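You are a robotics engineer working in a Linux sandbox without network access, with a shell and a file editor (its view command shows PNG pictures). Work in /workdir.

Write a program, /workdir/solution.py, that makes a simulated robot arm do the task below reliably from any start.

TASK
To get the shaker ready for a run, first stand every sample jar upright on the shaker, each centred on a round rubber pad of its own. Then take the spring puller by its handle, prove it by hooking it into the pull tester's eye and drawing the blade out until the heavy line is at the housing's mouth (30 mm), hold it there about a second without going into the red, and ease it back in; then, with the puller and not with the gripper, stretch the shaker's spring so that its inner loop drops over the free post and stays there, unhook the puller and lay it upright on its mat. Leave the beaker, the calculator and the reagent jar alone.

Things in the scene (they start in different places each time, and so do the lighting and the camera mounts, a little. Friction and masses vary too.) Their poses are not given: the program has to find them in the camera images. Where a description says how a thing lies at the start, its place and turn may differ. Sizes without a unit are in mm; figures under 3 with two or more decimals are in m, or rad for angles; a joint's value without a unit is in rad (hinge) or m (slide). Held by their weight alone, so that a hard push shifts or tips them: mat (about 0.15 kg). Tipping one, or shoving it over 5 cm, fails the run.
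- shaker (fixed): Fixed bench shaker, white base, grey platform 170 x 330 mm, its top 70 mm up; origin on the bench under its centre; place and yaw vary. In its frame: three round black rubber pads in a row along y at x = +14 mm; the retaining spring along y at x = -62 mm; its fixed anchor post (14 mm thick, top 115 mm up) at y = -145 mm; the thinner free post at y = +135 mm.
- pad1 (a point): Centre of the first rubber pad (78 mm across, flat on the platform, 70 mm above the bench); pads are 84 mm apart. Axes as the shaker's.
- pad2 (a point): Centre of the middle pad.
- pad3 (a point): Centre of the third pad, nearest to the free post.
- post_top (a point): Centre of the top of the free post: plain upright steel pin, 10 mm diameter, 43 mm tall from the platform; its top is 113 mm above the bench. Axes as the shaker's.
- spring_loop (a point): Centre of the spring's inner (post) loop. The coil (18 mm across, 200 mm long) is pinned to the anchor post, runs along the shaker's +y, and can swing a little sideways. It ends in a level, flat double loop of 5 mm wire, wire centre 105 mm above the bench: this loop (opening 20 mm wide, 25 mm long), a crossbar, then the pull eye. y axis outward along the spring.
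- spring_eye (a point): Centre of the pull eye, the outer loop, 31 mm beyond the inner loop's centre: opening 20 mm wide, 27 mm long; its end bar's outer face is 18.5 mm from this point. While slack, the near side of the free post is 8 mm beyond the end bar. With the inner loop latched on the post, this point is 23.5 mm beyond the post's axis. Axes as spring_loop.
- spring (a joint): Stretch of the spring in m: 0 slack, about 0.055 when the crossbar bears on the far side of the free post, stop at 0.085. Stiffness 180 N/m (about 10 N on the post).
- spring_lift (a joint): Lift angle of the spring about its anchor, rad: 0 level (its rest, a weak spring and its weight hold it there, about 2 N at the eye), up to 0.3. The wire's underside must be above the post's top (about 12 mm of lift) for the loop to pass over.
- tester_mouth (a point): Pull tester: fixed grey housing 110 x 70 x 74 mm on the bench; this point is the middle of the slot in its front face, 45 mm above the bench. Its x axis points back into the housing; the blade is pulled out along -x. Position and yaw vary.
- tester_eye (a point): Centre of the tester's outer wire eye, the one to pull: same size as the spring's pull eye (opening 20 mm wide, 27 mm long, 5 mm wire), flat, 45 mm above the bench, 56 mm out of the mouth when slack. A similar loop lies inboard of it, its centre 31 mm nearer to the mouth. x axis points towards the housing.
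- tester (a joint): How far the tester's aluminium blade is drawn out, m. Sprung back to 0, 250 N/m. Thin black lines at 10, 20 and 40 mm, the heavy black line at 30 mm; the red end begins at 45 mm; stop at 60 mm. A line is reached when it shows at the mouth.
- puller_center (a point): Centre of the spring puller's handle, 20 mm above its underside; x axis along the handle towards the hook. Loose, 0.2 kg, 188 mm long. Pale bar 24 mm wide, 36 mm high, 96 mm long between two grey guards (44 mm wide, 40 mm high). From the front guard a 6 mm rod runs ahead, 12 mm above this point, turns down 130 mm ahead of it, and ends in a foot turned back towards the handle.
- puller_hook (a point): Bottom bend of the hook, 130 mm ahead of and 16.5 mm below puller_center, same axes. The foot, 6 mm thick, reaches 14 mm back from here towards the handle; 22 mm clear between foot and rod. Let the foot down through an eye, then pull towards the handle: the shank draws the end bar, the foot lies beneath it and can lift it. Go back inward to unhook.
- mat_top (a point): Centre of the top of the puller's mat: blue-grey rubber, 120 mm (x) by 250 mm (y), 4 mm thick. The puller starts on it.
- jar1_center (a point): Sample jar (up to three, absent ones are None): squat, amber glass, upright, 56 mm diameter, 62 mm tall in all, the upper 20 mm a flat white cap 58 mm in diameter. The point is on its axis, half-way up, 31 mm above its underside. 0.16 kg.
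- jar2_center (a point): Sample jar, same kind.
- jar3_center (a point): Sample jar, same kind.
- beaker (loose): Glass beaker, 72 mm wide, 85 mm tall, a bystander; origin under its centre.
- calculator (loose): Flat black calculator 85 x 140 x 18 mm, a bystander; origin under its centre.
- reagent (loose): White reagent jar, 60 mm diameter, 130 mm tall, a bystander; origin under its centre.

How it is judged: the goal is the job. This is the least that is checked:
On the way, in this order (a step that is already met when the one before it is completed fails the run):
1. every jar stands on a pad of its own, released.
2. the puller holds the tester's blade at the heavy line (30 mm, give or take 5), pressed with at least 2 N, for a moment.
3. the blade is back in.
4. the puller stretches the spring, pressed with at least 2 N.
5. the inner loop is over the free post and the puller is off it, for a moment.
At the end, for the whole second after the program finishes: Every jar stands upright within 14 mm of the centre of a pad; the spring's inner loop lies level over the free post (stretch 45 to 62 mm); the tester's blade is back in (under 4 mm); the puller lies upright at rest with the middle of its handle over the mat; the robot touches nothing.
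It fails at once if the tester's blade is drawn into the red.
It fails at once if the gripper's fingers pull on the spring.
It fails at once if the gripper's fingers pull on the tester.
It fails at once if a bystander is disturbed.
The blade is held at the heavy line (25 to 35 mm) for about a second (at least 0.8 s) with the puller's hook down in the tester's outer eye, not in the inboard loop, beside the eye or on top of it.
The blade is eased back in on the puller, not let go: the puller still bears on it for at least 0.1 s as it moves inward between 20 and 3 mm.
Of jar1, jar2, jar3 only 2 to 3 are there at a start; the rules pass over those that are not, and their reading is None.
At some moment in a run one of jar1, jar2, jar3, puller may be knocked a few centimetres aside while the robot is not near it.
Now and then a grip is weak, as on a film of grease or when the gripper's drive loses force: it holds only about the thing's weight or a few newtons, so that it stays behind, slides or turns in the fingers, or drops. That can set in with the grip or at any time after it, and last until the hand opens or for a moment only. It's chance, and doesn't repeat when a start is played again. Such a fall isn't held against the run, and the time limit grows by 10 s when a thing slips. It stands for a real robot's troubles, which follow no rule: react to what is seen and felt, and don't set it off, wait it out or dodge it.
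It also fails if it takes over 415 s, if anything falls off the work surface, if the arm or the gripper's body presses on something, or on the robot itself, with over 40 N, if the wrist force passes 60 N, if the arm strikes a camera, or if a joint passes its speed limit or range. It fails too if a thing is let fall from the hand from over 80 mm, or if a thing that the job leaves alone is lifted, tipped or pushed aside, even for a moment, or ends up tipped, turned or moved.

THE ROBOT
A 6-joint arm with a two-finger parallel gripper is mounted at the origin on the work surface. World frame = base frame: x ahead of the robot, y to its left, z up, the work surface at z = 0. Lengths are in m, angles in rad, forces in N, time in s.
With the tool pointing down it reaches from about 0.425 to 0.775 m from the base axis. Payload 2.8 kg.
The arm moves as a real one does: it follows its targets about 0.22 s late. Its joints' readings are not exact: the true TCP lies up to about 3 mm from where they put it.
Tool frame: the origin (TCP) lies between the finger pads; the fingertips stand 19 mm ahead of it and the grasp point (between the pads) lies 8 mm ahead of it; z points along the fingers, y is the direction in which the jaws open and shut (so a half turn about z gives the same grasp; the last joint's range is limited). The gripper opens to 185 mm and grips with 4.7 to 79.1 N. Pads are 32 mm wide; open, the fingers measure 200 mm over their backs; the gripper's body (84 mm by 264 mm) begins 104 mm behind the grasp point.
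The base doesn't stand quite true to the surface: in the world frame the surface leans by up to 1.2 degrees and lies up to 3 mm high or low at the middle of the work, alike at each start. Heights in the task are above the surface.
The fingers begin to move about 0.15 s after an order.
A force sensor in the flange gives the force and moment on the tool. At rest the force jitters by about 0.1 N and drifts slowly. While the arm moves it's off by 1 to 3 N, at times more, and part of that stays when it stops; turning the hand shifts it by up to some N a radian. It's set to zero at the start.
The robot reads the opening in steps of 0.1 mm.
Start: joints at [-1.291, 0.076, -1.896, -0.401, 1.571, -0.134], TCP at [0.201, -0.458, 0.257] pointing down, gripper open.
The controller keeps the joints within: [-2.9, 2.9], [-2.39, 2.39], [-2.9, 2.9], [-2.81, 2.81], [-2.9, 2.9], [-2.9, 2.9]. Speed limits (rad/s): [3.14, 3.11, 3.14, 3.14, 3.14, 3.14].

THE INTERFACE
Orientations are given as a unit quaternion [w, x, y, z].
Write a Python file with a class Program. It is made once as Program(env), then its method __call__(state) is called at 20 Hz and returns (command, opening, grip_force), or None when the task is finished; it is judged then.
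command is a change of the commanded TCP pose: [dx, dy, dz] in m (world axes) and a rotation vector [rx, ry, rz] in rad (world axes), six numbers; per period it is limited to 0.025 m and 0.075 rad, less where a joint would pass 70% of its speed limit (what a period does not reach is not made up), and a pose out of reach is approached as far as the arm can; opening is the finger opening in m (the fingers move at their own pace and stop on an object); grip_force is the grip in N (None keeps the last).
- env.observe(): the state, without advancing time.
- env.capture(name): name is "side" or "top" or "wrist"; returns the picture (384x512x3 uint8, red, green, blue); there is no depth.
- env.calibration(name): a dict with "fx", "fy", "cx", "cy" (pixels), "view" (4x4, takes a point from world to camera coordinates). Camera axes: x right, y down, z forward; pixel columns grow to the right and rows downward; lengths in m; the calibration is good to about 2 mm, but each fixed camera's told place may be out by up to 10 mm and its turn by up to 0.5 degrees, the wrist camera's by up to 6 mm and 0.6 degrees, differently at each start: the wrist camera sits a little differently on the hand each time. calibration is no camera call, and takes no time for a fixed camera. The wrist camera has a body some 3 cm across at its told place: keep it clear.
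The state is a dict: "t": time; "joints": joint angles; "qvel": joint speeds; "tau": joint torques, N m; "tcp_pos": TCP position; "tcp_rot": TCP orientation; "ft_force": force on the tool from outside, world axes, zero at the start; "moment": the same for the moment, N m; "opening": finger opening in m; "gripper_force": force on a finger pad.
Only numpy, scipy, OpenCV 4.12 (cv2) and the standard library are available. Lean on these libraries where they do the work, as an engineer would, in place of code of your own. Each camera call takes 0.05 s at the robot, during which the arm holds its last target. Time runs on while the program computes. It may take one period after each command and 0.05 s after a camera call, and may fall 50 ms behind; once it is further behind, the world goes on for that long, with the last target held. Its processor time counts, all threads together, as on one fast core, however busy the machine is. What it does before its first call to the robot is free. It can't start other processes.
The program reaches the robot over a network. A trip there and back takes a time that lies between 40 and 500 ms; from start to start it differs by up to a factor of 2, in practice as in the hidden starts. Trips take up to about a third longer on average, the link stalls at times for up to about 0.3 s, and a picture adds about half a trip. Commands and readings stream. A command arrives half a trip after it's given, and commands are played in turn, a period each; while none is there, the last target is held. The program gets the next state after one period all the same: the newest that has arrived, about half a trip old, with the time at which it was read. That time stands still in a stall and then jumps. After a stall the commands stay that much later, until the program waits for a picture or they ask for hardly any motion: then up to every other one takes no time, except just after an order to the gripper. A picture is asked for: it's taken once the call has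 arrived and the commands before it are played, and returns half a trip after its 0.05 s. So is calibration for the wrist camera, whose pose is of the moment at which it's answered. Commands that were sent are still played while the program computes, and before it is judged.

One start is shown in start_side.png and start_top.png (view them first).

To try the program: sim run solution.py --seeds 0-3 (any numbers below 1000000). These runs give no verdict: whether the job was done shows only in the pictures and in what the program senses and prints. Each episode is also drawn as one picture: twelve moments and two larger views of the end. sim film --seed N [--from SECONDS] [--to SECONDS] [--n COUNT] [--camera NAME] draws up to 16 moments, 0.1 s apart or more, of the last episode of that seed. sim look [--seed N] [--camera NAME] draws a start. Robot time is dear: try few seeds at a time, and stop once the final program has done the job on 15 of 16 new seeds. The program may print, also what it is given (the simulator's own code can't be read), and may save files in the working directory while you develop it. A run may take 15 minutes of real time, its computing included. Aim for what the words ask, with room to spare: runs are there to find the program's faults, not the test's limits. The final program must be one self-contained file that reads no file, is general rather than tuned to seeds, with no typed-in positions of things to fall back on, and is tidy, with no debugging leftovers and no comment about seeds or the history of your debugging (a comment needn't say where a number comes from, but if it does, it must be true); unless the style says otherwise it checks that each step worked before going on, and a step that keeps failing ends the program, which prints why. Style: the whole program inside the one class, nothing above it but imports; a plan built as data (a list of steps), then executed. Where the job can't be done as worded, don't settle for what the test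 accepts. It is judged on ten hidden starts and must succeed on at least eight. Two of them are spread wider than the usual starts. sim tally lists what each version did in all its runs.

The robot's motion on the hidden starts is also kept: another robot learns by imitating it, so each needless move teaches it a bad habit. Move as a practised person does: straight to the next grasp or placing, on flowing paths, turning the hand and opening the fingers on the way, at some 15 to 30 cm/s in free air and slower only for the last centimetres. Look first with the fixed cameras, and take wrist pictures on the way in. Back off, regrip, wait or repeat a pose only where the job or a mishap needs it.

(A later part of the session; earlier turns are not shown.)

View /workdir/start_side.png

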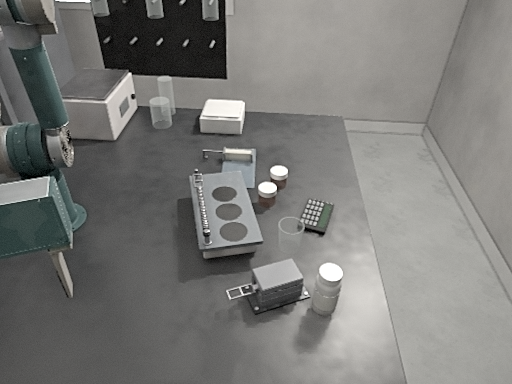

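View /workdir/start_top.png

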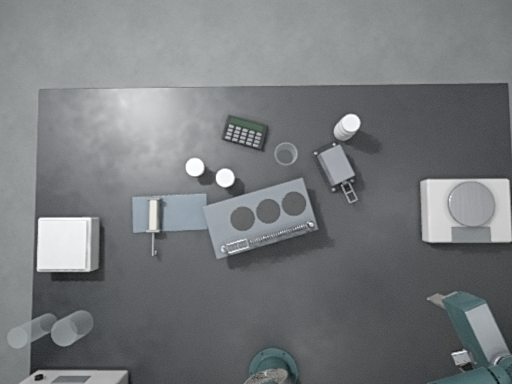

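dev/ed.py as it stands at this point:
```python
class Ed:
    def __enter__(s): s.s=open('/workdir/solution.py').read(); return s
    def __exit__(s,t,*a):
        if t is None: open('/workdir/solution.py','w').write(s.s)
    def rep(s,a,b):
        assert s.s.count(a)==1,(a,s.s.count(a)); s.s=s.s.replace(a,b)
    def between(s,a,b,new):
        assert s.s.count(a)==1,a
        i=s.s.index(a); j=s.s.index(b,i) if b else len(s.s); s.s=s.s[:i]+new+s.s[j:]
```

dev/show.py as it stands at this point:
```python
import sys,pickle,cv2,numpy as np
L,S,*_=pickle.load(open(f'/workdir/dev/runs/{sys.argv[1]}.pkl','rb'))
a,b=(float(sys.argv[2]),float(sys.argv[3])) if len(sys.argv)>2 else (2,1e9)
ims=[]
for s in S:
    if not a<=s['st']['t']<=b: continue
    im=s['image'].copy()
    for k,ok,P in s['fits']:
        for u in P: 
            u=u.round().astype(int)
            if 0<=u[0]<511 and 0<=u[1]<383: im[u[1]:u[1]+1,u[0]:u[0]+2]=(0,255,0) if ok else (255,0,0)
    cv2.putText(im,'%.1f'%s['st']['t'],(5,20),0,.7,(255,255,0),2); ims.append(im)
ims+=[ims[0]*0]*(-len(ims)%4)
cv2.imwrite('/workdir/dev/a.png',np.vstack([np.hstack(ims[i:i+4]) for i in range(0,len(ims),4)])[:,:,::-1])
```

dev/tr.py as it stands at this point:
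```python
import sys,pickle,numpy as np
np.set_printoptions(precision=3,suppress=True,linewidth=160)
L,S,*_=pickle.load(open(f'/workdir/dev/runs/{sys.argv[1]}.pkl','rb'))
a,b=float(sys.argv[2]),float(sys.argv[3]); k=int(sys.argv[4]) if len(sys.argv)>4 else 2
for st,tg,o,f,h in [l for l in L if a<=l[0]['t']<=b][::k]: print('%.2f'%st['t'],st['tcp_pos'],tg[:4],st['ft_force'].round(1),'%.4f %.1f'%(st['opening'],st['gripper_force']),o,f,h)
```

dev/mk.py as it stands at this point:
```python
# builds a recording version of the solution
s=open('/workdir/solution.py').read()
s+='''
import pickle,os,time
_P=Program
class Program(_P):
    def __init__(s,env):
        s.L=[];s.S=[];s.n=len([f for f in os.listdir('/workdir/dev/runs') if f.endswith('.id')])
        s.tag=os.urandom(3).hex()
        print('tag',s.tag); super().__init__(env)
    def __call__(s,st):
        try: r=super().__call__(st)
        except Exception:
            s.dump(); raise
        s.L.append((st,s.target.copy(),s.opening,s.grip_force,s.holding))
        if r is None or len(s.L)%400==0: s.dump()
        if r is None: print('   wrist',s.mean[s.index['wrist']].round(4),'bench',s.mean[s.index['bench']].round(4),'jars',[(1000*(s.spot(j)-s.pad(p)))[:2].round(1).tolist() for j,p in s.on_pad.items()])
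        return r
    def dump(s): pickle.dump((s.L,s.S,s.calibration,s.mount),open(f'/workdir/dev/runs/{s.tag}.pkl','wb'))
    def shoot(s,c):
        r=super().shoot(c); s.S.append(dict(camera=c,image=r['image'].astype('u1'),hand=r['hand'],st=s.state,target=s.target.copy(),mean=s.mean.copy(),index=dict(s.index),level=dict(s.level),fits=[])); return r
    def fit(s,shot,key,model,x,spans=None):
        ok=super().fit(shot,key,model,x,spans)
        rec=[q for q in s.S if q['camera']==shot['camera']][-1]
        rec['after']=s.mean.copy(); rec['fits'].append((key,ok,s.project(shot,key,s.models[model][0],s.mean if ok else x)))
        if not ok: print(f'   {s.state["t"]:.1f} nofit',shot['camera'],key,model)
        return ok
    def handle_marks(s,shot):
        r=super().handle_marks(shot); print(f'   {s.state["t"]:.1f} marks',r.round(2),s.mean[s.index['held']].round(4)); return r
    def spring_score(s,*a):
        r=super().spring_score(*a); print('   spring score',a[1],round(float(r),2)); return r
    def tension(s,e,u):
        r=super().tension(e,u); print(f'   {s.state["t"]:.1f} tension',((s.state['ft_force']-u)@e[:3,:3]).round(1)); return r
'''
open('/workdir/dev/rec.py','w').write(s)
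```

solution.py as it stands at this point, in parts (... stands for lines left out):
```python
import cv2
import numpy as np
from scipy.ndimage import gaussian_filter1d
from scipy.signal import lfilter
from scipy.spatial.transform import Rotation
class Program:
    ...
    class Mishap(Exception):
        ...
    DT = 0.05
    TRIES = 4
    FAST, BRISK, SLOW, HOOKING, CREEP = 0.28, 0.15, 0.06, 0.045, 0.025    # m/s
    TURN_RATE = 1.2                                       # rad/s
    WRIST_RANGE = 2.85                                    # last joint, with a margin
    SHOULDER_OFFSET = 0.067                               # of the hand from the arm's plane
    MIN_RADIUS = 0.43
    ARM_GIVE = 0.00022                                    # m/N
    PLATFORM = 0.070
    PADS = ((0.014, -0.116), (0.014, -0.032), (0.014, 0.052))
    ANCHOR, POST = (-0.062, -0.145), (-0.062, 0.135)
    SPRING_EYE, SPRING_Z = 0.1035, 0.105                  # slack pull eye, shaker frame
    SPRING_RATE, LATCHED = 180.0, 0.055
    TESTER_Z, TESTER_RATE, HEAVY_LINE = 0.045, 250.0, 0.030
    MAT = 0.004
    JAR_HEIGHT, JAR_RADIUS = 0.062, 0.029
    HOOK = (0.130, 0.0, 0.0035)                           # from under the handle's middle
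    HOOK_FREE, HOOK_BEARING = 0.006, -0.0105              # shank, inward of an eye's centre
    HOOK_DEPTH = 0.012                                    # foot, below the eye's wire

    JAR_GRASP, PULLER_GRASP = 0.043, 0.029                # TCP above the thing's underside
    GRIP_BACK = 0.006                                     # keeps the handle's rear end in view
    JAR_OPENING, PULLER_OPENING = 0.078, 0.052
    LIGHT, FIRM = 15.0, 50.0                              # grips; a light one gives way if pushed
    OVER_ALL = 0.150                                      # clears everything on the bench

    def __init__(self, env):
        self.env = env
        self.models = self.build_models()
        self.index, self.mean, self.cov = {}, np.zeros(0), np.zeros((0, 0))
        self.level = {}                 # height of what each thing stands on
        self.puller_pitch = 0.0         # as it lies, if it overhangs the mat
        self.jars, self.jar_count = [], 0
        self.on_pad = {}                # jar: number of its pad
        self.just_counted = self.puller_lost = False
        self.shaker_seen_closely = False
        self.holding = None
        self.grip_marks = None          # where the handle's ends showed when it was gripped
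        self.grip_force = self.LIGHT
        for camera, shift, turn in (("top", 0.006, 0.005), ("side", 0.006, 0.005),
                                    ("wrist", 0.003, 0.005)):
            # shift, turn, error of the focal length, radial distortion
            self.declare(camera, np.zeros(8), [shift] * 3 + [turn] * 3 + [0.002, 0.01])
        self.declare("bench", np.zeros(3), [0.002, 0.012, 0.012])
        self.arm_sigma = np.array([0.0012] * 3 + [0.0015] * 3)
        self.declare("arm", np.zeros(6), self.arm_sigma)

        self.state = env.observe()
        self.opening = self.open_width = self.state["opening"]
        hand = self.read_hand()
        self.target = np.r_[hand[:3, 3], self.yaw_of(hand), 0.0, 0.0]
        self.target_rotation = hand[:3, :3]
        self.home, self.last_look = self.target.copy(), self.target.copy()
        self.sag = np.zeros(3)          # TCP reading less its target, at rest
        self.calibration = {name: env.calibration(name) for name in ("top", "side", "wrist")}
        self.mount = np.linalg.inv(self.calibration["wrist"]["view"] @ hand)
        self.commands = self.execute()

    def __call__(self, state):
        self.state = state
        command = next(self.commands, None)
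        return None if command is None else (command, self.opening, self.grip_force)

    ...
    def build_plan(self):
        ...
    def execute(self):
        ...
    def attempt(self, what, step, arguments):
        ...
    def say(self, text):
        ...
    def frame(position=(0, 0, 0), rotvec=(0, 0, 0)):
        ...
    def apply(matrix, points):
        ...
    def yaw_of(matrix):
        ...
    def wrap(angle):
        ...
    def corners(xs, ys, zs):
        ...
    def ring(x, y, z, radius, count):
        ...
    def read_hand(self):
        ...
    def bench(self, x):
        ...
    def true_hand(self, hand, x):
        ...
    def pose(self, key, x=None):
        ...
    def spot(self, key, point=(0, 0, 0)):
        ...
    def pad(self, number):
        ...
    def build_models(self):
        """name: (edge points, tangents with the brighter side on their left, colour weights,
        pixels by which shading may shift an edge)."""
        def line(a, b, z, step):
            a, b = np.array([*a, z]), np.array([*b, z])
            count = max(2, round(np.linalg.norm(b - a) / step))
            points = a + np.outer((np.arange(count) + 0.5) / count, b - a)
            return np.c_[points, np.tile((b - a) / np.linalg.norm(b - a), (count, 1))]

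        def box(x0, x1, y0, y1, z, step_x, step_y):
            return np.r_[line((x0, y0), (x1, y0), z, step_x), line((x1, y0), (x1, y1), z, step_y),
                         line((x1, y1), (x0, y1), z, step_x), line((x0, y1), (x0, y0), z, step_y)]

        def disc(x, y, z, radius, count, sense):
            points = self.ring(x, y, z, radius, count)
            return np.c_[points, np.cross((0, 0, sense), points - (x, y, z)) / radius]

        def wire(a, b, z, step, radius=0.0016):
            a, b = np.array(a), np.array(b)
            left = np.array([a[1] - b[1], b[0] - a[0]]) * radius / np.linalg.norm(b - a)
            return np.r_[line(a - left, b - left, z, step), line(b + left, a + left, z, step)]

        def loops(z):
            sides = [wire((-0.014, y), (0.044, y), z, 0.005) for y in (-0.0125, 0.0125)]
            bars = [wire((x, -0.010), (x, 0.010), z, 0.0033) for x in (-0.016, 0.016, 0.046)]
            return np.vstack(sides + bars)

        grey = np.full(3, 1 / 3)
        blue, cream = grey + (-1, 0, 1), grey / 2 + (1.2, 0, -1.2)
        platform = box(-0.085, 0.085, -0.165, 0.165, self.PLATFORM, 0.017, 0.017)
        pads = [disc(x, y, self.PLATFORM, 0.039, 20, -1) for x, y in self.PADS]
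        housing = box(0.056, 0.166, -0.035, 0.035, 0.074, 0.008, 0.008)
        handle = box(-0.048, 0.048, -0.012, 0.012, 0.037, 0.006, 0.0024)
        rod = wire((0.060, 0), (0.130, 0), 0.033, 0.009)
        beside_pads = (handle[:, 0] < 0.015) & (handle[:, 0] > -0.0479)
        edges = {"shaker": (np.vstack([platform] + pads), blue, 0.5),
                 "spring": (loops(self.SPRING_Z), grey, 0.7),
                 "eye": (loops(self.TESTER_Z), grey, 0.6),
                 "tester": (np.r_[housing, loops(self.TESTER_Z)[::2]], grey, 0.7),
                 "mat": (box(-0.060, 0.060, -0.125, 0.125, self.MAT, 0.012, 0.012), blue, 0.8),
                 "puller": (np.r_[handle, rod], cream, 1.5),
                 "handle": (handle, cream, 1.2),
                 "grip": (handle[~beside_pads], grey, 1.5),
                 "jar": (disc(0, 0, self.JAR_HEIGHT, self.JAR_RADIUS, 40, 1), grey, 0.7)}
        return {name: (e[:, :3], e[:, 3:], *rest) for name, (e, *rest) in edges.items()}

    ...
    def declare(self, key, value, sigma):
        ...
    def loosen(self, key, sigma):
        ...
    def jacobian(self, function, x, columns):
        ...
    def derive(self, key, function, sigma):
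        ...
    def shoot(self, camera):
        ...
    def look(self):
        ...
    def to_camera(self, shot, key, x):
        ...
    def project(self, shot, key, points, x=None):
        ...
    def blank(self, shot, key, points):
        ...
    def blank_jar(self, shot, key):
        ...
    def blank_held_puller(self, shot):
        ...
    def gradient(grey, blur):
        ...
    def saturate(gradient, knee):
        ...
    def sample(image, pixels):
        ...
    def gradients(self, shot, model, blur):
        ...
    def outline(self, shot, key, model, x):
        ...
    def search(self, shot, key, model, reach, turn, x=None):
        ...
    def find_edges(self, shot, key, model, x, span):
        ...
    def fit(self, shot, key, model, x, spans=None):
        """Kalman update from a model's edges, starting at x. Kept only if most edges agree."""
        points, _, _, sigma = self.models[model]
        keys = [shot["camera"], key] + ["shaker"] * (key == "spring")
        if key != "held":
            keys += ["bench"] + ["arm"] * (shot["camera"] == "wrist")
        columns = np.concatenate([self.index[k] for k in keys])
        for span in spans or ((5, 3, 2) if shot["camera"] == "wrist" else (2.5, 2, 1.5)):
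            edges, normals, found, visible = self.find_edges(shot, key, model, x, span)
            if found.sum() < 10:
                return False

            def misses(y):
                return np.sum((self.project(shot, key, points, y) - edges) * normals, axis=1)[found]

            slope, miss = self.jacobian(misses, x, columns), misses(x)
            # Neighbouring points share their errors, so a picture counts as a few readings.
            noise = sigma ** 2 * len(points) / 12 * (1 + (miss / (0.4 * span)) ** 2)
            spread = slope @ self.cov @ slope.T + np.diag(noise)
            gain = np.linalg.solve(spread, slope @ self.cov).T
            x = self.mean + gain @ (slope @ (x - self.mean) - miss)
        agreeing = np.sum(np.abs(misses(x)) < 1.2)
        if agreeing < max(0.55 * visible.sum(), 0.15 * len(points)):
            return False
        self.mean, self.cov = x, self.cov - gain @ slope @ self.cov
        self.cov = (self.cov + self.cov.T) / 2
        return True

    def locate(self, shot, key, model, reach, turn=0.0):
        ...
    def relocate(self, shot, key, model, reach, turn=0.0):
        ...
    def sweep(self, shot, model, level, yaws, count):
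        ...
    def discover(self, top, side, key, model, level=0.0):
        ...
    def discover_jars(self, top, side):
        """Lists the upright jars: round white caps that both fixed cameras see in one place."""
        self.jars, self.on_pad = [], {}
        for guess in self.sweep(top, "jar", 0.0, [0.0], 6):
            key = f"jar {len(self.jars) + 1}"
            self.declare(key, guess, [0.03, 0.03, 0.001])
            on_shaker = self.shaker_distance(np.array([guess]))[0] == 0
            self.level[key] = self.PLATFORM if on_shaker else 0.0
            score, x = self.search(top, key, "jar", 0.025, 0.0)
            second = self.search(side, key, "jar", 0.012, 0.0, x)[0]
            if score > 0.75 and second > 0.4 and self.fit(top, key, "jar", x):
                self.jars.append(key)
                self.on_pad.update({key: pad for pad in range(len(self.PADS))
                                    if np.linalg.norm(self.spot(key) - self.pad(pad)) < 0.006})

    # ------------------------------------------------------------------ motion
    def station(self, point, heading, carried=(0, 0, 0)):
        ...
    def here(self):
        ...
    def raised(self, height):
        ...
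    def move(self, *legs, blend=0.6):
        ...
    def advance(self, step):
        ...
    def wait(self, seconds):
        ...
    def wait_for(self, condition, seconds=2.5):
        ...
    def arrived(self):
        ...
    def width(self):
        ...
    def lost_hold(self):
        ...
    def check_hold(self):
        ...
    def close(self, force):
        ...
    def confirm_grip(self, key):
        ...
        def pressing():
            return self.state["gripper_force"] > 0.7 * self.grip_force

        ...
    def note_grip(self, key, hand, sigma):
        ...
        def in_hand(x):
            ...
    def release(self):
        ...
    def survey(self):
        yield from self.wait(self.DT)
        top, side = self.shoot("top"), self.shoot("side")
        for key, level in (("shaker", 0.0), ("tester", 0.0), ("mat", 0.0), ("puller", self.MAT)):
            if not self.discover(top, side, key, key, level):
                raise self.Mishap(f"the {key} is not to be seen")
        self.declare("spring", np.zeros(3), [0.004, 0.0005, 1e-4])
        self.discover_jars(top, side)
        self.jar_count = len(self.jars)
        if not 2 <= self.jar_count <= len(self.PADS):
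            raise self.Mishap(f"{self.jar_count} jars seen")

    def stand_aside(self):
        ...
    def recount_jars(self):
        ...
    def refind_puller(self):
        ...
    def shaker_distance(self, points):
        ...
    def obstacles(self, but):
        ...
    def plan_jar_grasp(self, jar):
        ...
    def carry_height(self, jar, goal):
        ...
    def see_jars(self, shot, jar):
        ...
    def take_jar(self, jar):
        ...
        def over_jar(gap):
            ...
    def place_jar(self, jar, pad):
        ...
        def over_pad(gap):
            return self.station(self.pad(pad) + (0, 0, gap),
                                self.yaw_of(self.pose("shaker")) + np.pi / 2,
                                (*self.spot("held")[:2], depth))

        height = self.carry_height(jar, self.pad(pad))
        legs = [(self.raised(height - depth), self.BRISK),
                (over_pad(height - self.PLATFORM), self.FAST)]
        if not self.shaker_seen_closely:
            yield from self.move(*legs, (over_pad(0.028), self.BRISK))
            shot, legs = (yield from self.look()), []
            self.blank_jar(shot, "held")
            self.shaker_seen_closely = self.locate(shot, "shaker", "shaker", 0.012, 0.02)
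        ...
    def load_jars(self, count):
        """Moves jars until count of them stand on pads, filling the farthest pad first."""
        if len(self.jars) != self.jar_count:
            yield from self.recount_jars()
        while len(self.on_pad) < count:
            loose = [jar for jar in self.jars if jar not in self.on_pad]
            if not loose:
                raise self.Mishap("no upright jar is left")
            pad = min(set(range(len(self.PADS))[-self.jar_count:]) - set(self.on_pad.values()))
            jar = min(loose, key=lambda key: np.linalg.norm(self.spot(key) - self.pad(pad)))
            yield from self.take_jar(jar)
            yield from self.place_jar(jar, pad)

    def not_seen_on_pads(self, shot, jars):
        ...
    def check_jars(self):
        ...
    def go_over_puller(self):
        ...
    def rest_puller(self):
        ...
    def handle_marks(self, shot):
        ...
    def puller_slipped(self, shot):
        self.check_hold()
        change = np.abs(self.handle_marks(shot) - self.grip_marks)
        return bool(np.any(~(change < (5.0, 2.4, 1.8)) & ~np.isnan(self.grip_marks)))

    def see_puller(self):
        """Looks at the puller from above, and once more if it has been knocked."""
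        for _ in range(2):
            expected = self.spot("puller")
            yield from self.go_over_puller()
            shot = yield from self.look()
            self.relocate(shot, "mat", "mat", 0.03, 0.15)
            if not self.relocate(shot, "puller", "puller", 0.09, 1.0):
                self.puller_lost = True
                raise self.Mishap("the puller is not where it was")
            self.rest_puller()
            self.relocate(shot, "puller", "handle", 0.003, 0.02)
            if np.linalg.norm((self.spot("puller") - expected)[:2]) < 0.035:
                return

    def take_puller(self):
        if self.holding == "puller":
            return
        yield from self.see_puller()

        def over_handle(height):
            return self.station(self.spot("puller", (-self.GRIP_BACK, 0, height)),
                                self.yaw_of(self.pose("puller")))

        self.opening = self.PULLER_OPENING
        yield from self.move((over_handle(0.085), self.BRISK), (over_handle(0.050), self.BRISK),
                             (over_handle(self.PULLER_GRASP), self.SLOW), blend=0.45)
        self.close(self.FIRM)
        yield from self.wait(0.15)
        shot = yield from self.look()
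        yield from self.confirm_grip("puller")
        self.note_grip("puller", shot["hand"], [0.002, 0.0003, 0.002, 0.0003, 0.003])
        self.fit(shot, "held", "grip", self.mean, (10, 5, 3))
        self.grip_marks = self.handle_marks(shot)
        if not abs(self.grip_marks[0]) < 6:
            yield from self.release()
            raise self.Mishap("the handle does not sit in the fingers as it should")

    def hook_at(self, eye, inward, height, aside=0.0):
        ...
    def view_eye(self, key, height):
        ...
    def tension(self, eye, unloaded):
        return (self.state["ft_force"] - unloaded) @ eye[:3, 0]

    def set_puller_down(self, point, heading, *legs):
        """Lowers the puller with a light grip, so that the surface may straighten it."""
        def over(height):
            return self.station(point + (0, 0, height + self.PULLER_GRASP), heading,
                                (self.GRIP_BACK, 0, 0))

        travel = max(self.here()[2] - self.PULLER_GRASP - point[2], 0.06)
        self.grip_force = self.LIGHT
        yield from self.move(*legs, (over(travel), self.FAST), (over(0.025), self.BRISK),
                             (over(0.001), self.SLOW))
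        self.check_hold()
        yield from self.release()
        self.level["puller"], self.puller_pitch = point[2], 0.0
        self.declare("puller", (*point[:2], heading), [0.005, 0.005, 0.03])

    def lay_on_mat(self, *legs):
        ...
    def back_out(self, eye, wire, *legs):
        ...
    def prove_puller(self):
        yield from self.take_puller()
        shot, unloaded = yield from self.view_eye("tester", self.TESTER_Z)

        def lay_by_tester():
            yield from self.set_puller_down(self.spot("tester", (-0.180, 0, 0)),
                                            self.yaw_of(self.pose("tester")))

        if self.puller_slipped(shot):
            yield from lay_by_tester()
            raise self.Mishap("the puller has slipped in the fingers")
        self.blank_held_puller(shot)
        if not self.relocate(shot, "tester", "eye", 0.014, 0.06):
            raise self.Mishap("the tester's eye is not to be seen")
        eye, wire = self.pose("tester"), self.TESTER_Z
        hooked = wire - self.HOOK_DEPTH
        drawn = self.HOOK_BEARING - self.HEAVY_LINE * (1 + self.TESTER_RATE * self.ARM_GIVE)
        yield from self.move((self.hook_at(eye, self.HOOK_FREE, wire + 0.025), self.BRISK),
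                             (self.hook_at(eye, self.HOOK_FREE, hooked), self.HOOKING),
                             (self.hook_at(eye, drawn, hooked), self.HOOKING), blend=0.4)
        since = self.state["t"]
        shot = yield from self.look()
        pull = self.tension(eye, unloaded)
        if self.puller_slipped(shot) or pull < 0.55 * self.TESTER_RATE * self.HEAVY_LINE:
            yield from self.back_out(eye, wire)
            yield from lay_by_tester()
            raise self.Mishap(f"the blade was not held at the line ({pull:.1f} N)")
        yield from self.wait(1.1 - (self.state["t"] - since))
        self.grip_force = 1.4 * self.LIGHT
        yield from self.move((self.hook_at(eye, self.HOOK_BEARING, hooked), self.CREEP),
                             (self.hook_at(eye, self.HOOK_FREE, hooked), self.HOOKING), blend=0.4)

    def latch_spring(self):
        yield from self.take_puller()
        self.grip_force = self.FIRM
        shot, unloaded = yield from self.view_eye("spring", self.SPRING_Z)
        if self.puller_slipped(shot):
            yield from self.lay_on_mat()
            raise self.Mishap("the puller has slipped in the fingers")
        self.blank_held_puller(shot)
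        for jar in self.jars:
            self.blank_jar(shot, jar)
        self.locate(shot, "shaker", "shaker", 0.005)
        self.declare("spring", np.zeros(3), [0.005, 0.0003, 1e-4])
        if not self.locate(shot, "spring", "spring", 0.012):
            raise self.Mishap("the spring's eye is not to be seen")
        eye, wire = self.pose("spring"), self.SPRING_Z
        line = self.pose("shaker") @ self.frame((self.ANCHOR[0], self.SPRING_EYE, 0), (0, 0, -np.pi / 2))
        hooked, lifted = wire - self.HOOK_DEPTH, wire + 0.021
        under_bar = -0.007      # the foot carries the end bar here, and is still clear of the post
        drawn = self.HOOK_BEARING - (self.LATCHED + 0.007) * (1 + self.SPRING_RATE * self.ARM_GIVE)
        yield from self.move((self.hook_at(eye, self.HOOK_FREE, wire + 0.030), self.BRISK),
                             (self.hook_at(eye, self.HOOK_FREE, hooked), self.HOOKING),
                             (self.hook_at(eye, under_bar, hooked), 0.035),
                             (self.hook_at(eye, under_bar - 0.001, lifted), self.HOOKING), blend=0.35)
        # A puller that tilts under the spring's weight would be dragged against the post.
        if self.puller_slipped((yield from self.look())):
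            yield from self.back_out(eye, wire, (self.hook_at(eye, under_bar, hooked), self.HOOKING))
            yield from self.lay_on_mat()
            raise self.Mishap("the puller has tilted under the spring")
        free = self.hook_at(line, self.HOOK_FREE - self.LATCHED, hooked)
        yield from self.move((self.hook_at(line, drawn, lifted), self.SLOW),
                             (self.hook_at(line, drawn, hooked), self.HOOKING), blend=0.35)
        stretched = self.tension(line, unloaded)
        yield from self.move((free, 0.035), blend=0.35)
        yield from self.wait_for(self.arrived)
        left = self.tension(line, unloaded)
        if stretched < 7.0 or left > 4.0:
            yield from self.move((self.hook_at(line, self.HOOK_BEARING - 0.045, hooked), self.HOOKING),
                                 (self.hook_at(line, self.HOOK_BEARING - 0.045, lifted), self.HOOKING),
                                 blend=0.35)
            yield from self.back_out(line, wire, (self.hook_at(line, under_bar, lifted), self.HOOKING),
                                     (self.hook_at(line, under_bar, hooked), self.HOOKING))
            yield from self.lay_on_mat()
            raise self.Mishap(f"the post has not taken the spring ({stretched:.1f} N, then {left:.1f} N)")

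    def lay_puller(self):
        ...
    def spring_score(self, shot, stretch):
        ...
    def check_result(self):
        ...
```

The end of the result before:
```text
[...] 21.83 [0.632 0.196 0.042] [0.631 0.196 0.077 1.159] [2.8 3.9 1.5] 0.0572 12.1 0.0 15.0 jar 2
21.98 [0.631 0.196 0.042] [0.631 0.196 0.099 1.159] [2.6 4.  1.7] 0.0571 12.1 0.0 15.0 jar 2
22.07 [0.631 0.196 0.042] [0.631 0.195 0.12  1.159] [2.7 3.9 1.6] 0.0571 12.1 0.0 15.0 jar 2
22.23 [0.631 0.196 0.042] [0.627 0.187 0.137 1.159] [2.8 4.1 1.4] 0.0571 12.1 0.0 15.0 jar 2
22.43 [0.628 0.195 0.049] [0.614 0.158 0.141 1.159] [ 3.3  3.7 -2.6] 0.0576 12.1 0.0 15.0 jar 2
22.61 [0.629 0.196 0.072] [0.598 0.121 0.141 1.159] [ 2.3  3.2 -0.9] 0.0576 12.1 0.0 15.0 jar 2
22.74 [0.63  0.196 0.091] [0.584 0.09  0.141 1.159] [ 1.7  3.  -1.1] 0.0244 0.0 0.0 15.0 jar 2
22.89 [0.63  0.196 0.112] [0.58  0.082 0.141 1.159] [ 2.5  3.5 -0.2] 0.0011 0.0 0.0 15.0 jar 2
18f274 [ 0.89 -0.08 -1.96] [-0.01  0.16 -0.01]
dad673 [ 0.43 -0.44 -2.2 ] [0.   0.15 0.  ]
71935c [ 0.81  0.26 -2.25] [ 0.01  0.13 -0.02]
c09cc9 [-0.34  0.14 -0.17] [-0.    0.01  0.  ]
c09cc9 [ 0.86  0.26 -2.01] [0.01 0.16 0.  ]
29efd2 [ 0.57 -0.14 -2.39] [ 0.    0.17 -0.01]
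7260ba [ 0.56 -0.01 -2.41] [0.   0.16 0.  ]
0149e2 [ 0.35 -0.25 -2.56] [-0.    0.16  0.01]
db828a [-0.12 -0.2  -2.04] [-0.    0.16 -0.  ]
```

```bash
cd /workdir/dev; python3 - <<'E'
from ed import Ed
with Ed() as e:
    e.rep("    LIGHT, FIRM = 15.0, 50.0                              #","    LIGHT, STEADY, FIRM = 15.0, 25.0, 50.0                #")
    e.rep("        self.grip_force = self.LIGHT\n        for camera","        self.grip_force = self.sent_force = self.LIGHT\n        self.spring_misses = 0\n        for camera")
    e.rep('''        return None if command is None else (command, self.opening, self.grip_force)
''','''        # A grip is eased off gradually: a sudden drop makes the fingers bounce.
        self.sent_force = max(self.grip_force, self.sent_force - 2.0 if self.holding else 0.0)
        return None if command is None else (command, self.opening, self.sent_force)
''')
    e.rep("self.close(self.FIRM)","self.close(self.STEADY)")
    e.rep("        self.grip_force = 1.4 * self.LIGHT\n","")
    e.rep("> 0.7 * self.grip_force","> 0.88 * self.grip_force")
    e.rep("(5.0, 2.4, 1.8)","(5.5, 3.2, 3.0)")
    e.rep("np.abs(misses(x)) < 1.2)","np.abs(misses(x)) < max(1.2, 1.3 * sigma))")
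    e.rep('''grey, 0.7)}''','''grey, 0.7),
                 "cap": (disc(0, 0, self.JAR_HEIGHT, self.JAR_RADIUS, 40, 1), grey, 2.0)}''')
    e.rep('''            self.blank_jar(shot, "held")
''','''            # The jaws centre the jar, so its cap shows how far aside the camera sits on the hand.
            self.loosen("held", [0.002, 0.004, 0, 0, 0])
            self.fit(shot, "held", "cap", self.mean, (14, 6, 4))
            self.blank_jar(shot, "held")
''')
    e.rep("second > 0.4 ","second > 0.45 ")
    e.rep('''                                    if np.linalg.norm(self.spot(key) - self.pad(pad)) < 0.006})
''','''                                    if np.linalg.norm(self.spot(key) - self.pad(pad)) < 0.006})
        self.jar_count = min(max(self.jar_count, len(self.jars)), len(self.PADS))
''')
    e.rep('''        self.jar_count = len(self.jars)
        if not 2 <= self.jar_count <= len(self.PADS):
            raise self.Mishap(f"{self.jar_count} jars seen")''','''        if not 2 <= len(self.jars) <= len(self.PADS):
            raise self.Mishap(f"{len(self.jars)} jars are seen")''')
    e.rep("len(self.jars) != self.jar_count","len(self.jars) < self.jar_count")
    e.rep('''        shot = yield from self.look()
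        return shot, self.state["ft_force"]
''','''        shot = yield from self.look()
        return shot, self.state
''')
    e.rep('''        return (self.state["ft_force"] - unloaded) @ eye[:3, 0]
''','''        return (self.state["ft_force"] - unloaded["ft_force"]) @ eye[:3, 0]

    def hook_loaded(self, eye, unloaded):
        """Whether something weighs on the hook, going by the force or by its moment."""
        return (unloaded["ft_force"][2] - self.state["ft_force"][2] > 1.2
                or (self.state["moment"] - unloaded["moment"]) @ eye[:3, 1] > 0.07)
''')
    e.between("        under_bar = -0.007","        free = self.hook_at",'''        # With the shank just short of the end bar, the foot is under it and still clear of the post.
        under_bar = self.HOOK_BEARING + 0.0007 - 0.0012 * self.spring_misses
        drawn = self.HOOK_BEARING - (self.LATCHED + 0.007) * (1 + self.SPRING_RATE * self.ARM_GIVE)
        yield from self.move((self.hook_at(eye, self.HOOK_FREE, wire + 0.030), self.BRISK),
                             (self.hook_at(eye, self.HOOK_FREE, hooked), self.HOOKING),
                             (self.hook_at(eye, under_bar, hooked), 0.035),
                             (self.hook_at(eye, under_bar - 0.001, wire + 0.011), self.HOOKING),
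                             (self.hook_at(eye, under_bar - 0.004, lifted), self.HOOKING), blend=0.35)
        # A puller that tilts under the spring's weight would be dragged against the post.
        if self.puller_slipped((yield from self.look())):
            yield from self.back_out(eye, wire, (self.hook_at(eye, -0.007, lifted), self.CREEP),
                                     (self.hook_at(eye, -0.007, hooked), self.HOOKING))
            yield from self.lay_on_mat()
            raise self.Mishap("the puller has tilted under the spring")
        if not self.hook_loaded(eye, unloaded):
            self.spring_misses += 1
            yield from self.move((self.hook_at(eye, self.HOOK_FREE, lifted), self.HOOKING), blend=0.35)
            raise self.Mishap("the foot has not caught the end bar")
''')
    e.rep('''(self.hook_at(line, under_bar, lifted), self.HOOKING),
                                     (self.hook_at(line, under_bar, hooked), self.HOOKING))''','''(self.hook_at(line, -0.007, lifted), self.HOOKING),
                                     (self.hook_at(line, -0.007, hooked), self.HOOKING))''')
E
sed -i "s/((s.state\['ft_force'\]-u)@e/((s.state['ft_force']-u['ft_force'])@e/" mk.py
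python3 - <<'E'
s=open('/workdir/dev/mk.py').read()
s=s.replace("    def tension(","    def hook_loaded(s,e,u):\n        print('   lift',((s.state['ft_force']-u['ft_force'])@e[:3,:3]).round(1),((s.state['moment']-u['moment'])@e[:3,:3]).round(2)); return super().hook_loaded(e,u)\n    def tension(")
open('/workdir/dev/mk.py','w').write(s)
E
cat > inj.txt <<'E'
_Q=Program
class Program(_Q):
    """skips jars; injects a slack grip under the tester's pull, under the spring's weight, and a low drop"""
    phase=None; done=()
    def build_plan(s): return [('take',s.take_puller,()),('prove',s.prove_puller,()),('latch',s.latch_spring,()),('lay',s.lay_puller,()),('see',s.see_puller,())]
    def view_eye(s,key,h):
        r=yield from super().view_eye(key,h)
        s.phase=key; s.k=0
        return r
    def __call__(s,st):
        r=super().__call__(st)
        if r is None: return r
        c,o,f=r
        if s.holding is None and s.phase: s.done+=(s.phase,); s.phase=None
        if s.phase and s.phase not in s.done:
            s.k+=1
            f=4.7
            if s.phase=='tester' and s.k>45 and s.k<58: f=4.7 if s.k%2 else 40
        return c,o,f
E
cd ..; python3 dev/mk.py; cat dev/rec.py dev/inj.txt > dev/fr.py; sim run dev/fr.py --seeds 11,12 | grep -v "printed"
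```

```text
seed 11: ran (63.62 s, 1.92 s of it while the program computed)
  peaks (forces smoothed over 0.04 s; joint_speed as a share of its limit): {'wrist_N': 11.51, 'joint_speed': 0.52}
    tag 804a81
       11.8 marks [-0.66 -2.   -1.88] [ 0.0072 -0.0288  0.0024 -0.     -0.0001]
       18.1 marks [ 0.07 -1.75 -2.12] [ 0.0072 -0.0288  0.0024 -0.     -0.0001]
       22.1 tension [ 7.3  0.6 -0.8]
       22.1 marks [-0.82 -3.75 -1.01] [ 0.0075 -0.0286  0.0025 -0.     -0.0001]
       28.6 marks [-2.8 -4.   0. ] [ 0.0075 -0.0286  0.0025 -0.     -0.0001]
       32.8 marks [  nan -5.    1.53] [ 0.0096 -0.0279  0.0007 -0.     -0.0001]
      39.1 s  latch: the puller has tilted under the spring
       44.4 marks [-0.47 -1.75 -1.06] [ 0.0053 -0.0292  0.0032 -0.0001 -0.0002]
       48.4 marks [-0.18 -1.75 -0.93] [ 0.0053 -0.0292  0.0032 -0.0001 -0.0002]
       52.5 marks [-0.44 -1.75 -1.  ] [ 0.0051 -0.0293  0.0034 -0.0001 -0.0002]
       lift [ 0.1  0.3 -2.4] [-0.01  0.16 -0.  ]
       54.5 tension [10.5  0.  -2.1]
       56.3 tension [-0.4  0.3 -0.3]
      61.9 s  done
       wrist [ 0.0025  0.0006  0.0047 -0.0029  0.0038 -0.0003 -0.0016 -0.0054] bench [-0.0018  0.0163 -0.0015] jars []
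seed 12: ran (59.17 s, 1.96 s of it while the program computed)
  peaks (forces smoothed over 0.04 s; joint_speed as a share of its limit): {'wrist_N': 11.67, 'joint_speed': 0.47}
    tag 4caf5f
       10.6 marks [-0.29 -1.75 -0.2 ] [ 0.0062 -0.0291  0.0209 -0.      0.    ]
       16.2 marks [-0.51 -1.75 -0.28] [ 0.0062 -0.0291  0.0209 -0.      0.    ]
       20.1 tension [ 7.7 -0.4 -1.6]
       20.1 marks [-2.48 -3.75 -0.3 ] [ 0.006  -0.0298  0.0212 -0.      0.    ]
       26.6 marks [-1.72 -3.5   0.35] [ 0.006  -0.0298  0.0212 -0.      0.    ]
       30.6 marks [  nan -6.25  0.84] [ 0.0048 -0.0301  0.0233 -0.     -0.    ]
      36.3 s  latch: the puller has tilted under the spring
       41.5 marks [-0.36 -1.75 -0.89] [ 0.0055 -0.0296  0.0019 -0.     -0.0002]
       45.0 marks [ 0.03 -1.5  -0.88] [ 0.0055 -0.0296  0.0019 -0.     -0.0002]
       49.0 marks [ 0.05 -1.5  -0.76] [ 0.0054 -0.0296  0.0025 -0.     -0.0002]
       lift [ 0.3 -0.3 -1.2] [ 0.04  0.15 -0.02]
       50.9 tension [10.6  0.  -1.8]
       52.6 tension [ 0.  -0.1  0.5]
      57.5 s  done
       wrist [ 0.0006 -0.0019 -0.0005 -0.0012 -0.0005 -0.0027 -0.0006  0.0011] bench [-0.0003  0.013   0.0002] jars []
seed 11 drawn, picture: /workdir/pics/film_37_11.png
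seed 12 drawn, picture: /workdir/pics/film_37_12.png
2 run
```

```bash
cd /workdir; cat > dev/inj.txt <<'E'
_Q=Program
class Program(_Q):
    phase=None; count=0; fired=False; jarfired=0
    def build_plan(s): return [('load',s.load_jars,(1,)),('take',s.take_puller,()),('prove',s.prove_puller,())]
    def view_eye(s,key,h):
        r=yield from super().view_eye(key,h)
        s.count+=1; s.k=0; s.phase=key
        return r
    def __call__(s,st):
        r=super().__call__(st)
        if r is None: return r
        c,o,f=r
        if s.holding and 'jar' in s.holding and s.jarfired<8 and (s.jarfired or s.shaker_distance(s.here()[None]+(0,.045,0))[0]==0):
            s.jarfired+=1; o=.064
        if s.phase:
            s.k+=1
            if s.count==1 and 42<=s.k<44: o=.0243; f=4.7
            if s.count==2 and 42<=s.k<54: o=.030
        return c,o,f
E
cat dev/rec.py dev/inj.txt > dev/fr.py; sim run dev/fr.py --seeds 12,14 | grep -v "printed"
```

```text
seed 12: ran (45.76 s, 1.93 s of it while the program computed)
  peaks (forces smoothed over 0.04 s; joint_speed as a share of its limit): {'wrist_N': 8.39, 'joint_speed': 0.25}
    tag abe11b
       13.3 nofit wrist held cap
      13.6 s  load: jar 2 has left the fingers
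       32.6 marks [-0.35 -1.75 -0.29] [ 0.0062 -0.0292  0.0209 -0.      0.    ]
       38.2 marks [-0.49 -1.75 -0.36] [ 0.0062 -0.0292  0.0209 -0.      0.    ]
       42.1 tension [ 7.4 -0.3 -1.6]
       42.1 marks [-0.52 -1.75 -0.39] [ 0.006  -0.0293  0.0211 -0.      0.    ]
      44.0 s  done
       wrist [ 0.0004  0.      0.0004  0.0033  0.0007  0.0003 -0.0004  0.0043] bench [-0.0005  0.0099  0.0107] jars [[0.4, 0.1]]
seed 14: ran (76.99 s, 2.62 s of it while the program computed)
  peaks (forces smoothed over 0.04 s; joint_speed as a share of its limit): {'wrist_N': 19.38, 'joint_speed': 0.27}
    tag 0e6bf3
      12.9 s  load: jar 1 has left the fingers
       36.1 marks [-1.31 -4.   -1.11] [ 0.0062 -0.0292  0.0009  0.      0.0001]
       41.7 marks [-2.61 -4.   -0.02] [ 0.0062 -0.0292  0.0009  0.      0.0001]
       45.6 tension [ 6.   0.2 -0. ]
       45.6 marks [  nan -6.   -6.83] [ 0.0063 -0.0291  0.001   0.      0.0001]
      51.1 s  prove: the blade was not held at the line (6.0 N)
       53.3 nofit wrist mat mat
       56.2 marks [-0.01 -1.5   0.27] [ 0.0052 -0.0307  0.0022 -0.0001 -0.0002]
       59.0 marks [-0.08 -1.75  0.35] [ 0.0052 -0.0307  0.0022 -0.0001 -0.0002]
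       62.9 tension [0.9 0.1 1.8]
      62.9 s  prove: puller has left the fingers
       65.0 nofit wrist mat mat
       67.8 marks [ 0.87 -0.75  0.64] [ 0.0038 -0.0306  0.002  -0.     -0.0001]
       70.6 marks [-0.94 -2.25  4.64] [ 0.0038 -0.0306  0.002  -0.     -0.0001]
      72.9 s  prove: the puller has slipped in the fingers
       75.2 nofit wrist mat mat
       75.2 nofit wrist puller puller
      75.2 s  prove: the puller is not where it was
      75.2 s  stopped: could not prove
       wrist [ 0.003   0.0006  0.0024  0.0041 -0.0036 -0.0003 -0.0008  0.0009] bench [-0.0011  0.0098 -0.0008] jars [[-0.2, -0.3]]
seed 12 drawn, picture: /workdir/pics/film_39_12.png
seed 14 drawn, picture: /workdir/pics/film_39_14.png
2 run
```

```bash
cd /workdir; python3 dev/show.py 0e6bf3 10 80; python3 dev/tr.py 0e6bf3 67.8 73 5
```

View /workdir/dev/a.png

```text
67.88 [ 0.416 -0.297  0.026] [ 0.416 -0.297  0.025 -0.288] [-0.9  0.7  5.9] 0.0240 24.9 0.0 25.0 puller
68.10 [ 0.416 -0.297  0.026] [ 0.416 -0.297  0.03  -0.288] [-0.9  1.   5.8] 0.0240 24.9 0.0 25.0 puller
68.31 [ 0.416 -0.297  0.026] [ 0.416 -0.297  0.046 -0.288] [-1.1  0.9  6. ] 0.0240 24.9 0.0 25.0 puller
68.62 [ 0.416 -0.297  0.026] [ 0.416 -0.297  0.075 -0.288] [ 0.7 -0.5  1.6] 0.0240 24.9 0.0 25.0 puller
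68.86 [ 0.414 -0.296  0.032] [ 0.418 -0.297  0.109 -0.288] [ 0.8  0.2 -2.9] 0.0240 24.9 0.0 25.0 puller
69.12 [ 0.414 -0.295  0.052] [ 0.452 -0.296  0.135 -0.291] [ 0.3 -0.2 -5.9] 0.0239 25.0 0.0 25.0 puller
69.38 [ 0.414 -0.296  0.084] [ 0.485 -0.294  0.146 -0.294] [ 2.1 -0.1 -5.8] 0.0239 25.0 0.0 25.0 puller
69.63 [ 0.426 -0.296  0.116] [ 0.487 -0.294  0.147 -0.294] [ 1.4 -1.9 -7.3] 0.0239 25.0 0.0 25.0 puller
69.87 [ 0.46  -0.297  0.14 ] [ 0.487 -0.294  0.147 -0.294] [-6.  -6.2 -2.3] 0.0248 25.1 0.0 25.0 puller
70.82 [ 0.483 -0.297  0.149] [ 0.475 -0.293  0.147 -0.294] [-6.9 -6.2 -4.1] 0.0269 25.7 0.0 15.0 puller
71.06 [ 0.483 -0.297  0.149] [ 0.42  -0.289  0.146 -0.294] [-6.7 -5.6 -4. ] 0.0270 23.7 0.0 15.0 puller
71.24 [ 0.483 -0.296  0.149] [ 0.381 -0.286  0.131 -0.294] [-3.1 -4.  -4.1] 0.0273 15.5 0.0 15.0 puller
71.53 [ 0.463 -0.293  0.149] [ 0.379 -0.286  0.097 -0.294] [ 4.  -5.4 -6.2] 0.0266 14.3 0.0 15.0 puller
71.83 [ 0.405 -0.288  0.144] [ 0.379 -0.286  0.063 -0.294] [ 12.7  -3.9 -14. ] 0.0240 15.0 0.0 15.0 puller
72.04 [ 0.388 -0.286  0.127] [ 0.379 -0.285  0.04  -0.294] [13.2 -0.6 -7.6] 0.0242 15.0 0.0 15.0 puller
72.28 [ 0.385 -0.286  0.095] [ 0.379 -0.285  0.027 -0.294] [ 8.9 -2.2 -1.8] 0.0240 15.0 0.0 15.0 puller
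72.53 [ 0.384 -0.286  0.064] [ 0.379 -0.285  0.024 -0.294] [ 6.8 -2.7 -1.9] 0.0240 15.0 0.0 15.0 puller
72.78 [ 0.384 -0.286  0.043] [ 0.379 -0.285  0.024 -0.294] [ 6.3 -1.  -0.3] 0.0240 15.0 0.052 15.0 None
```

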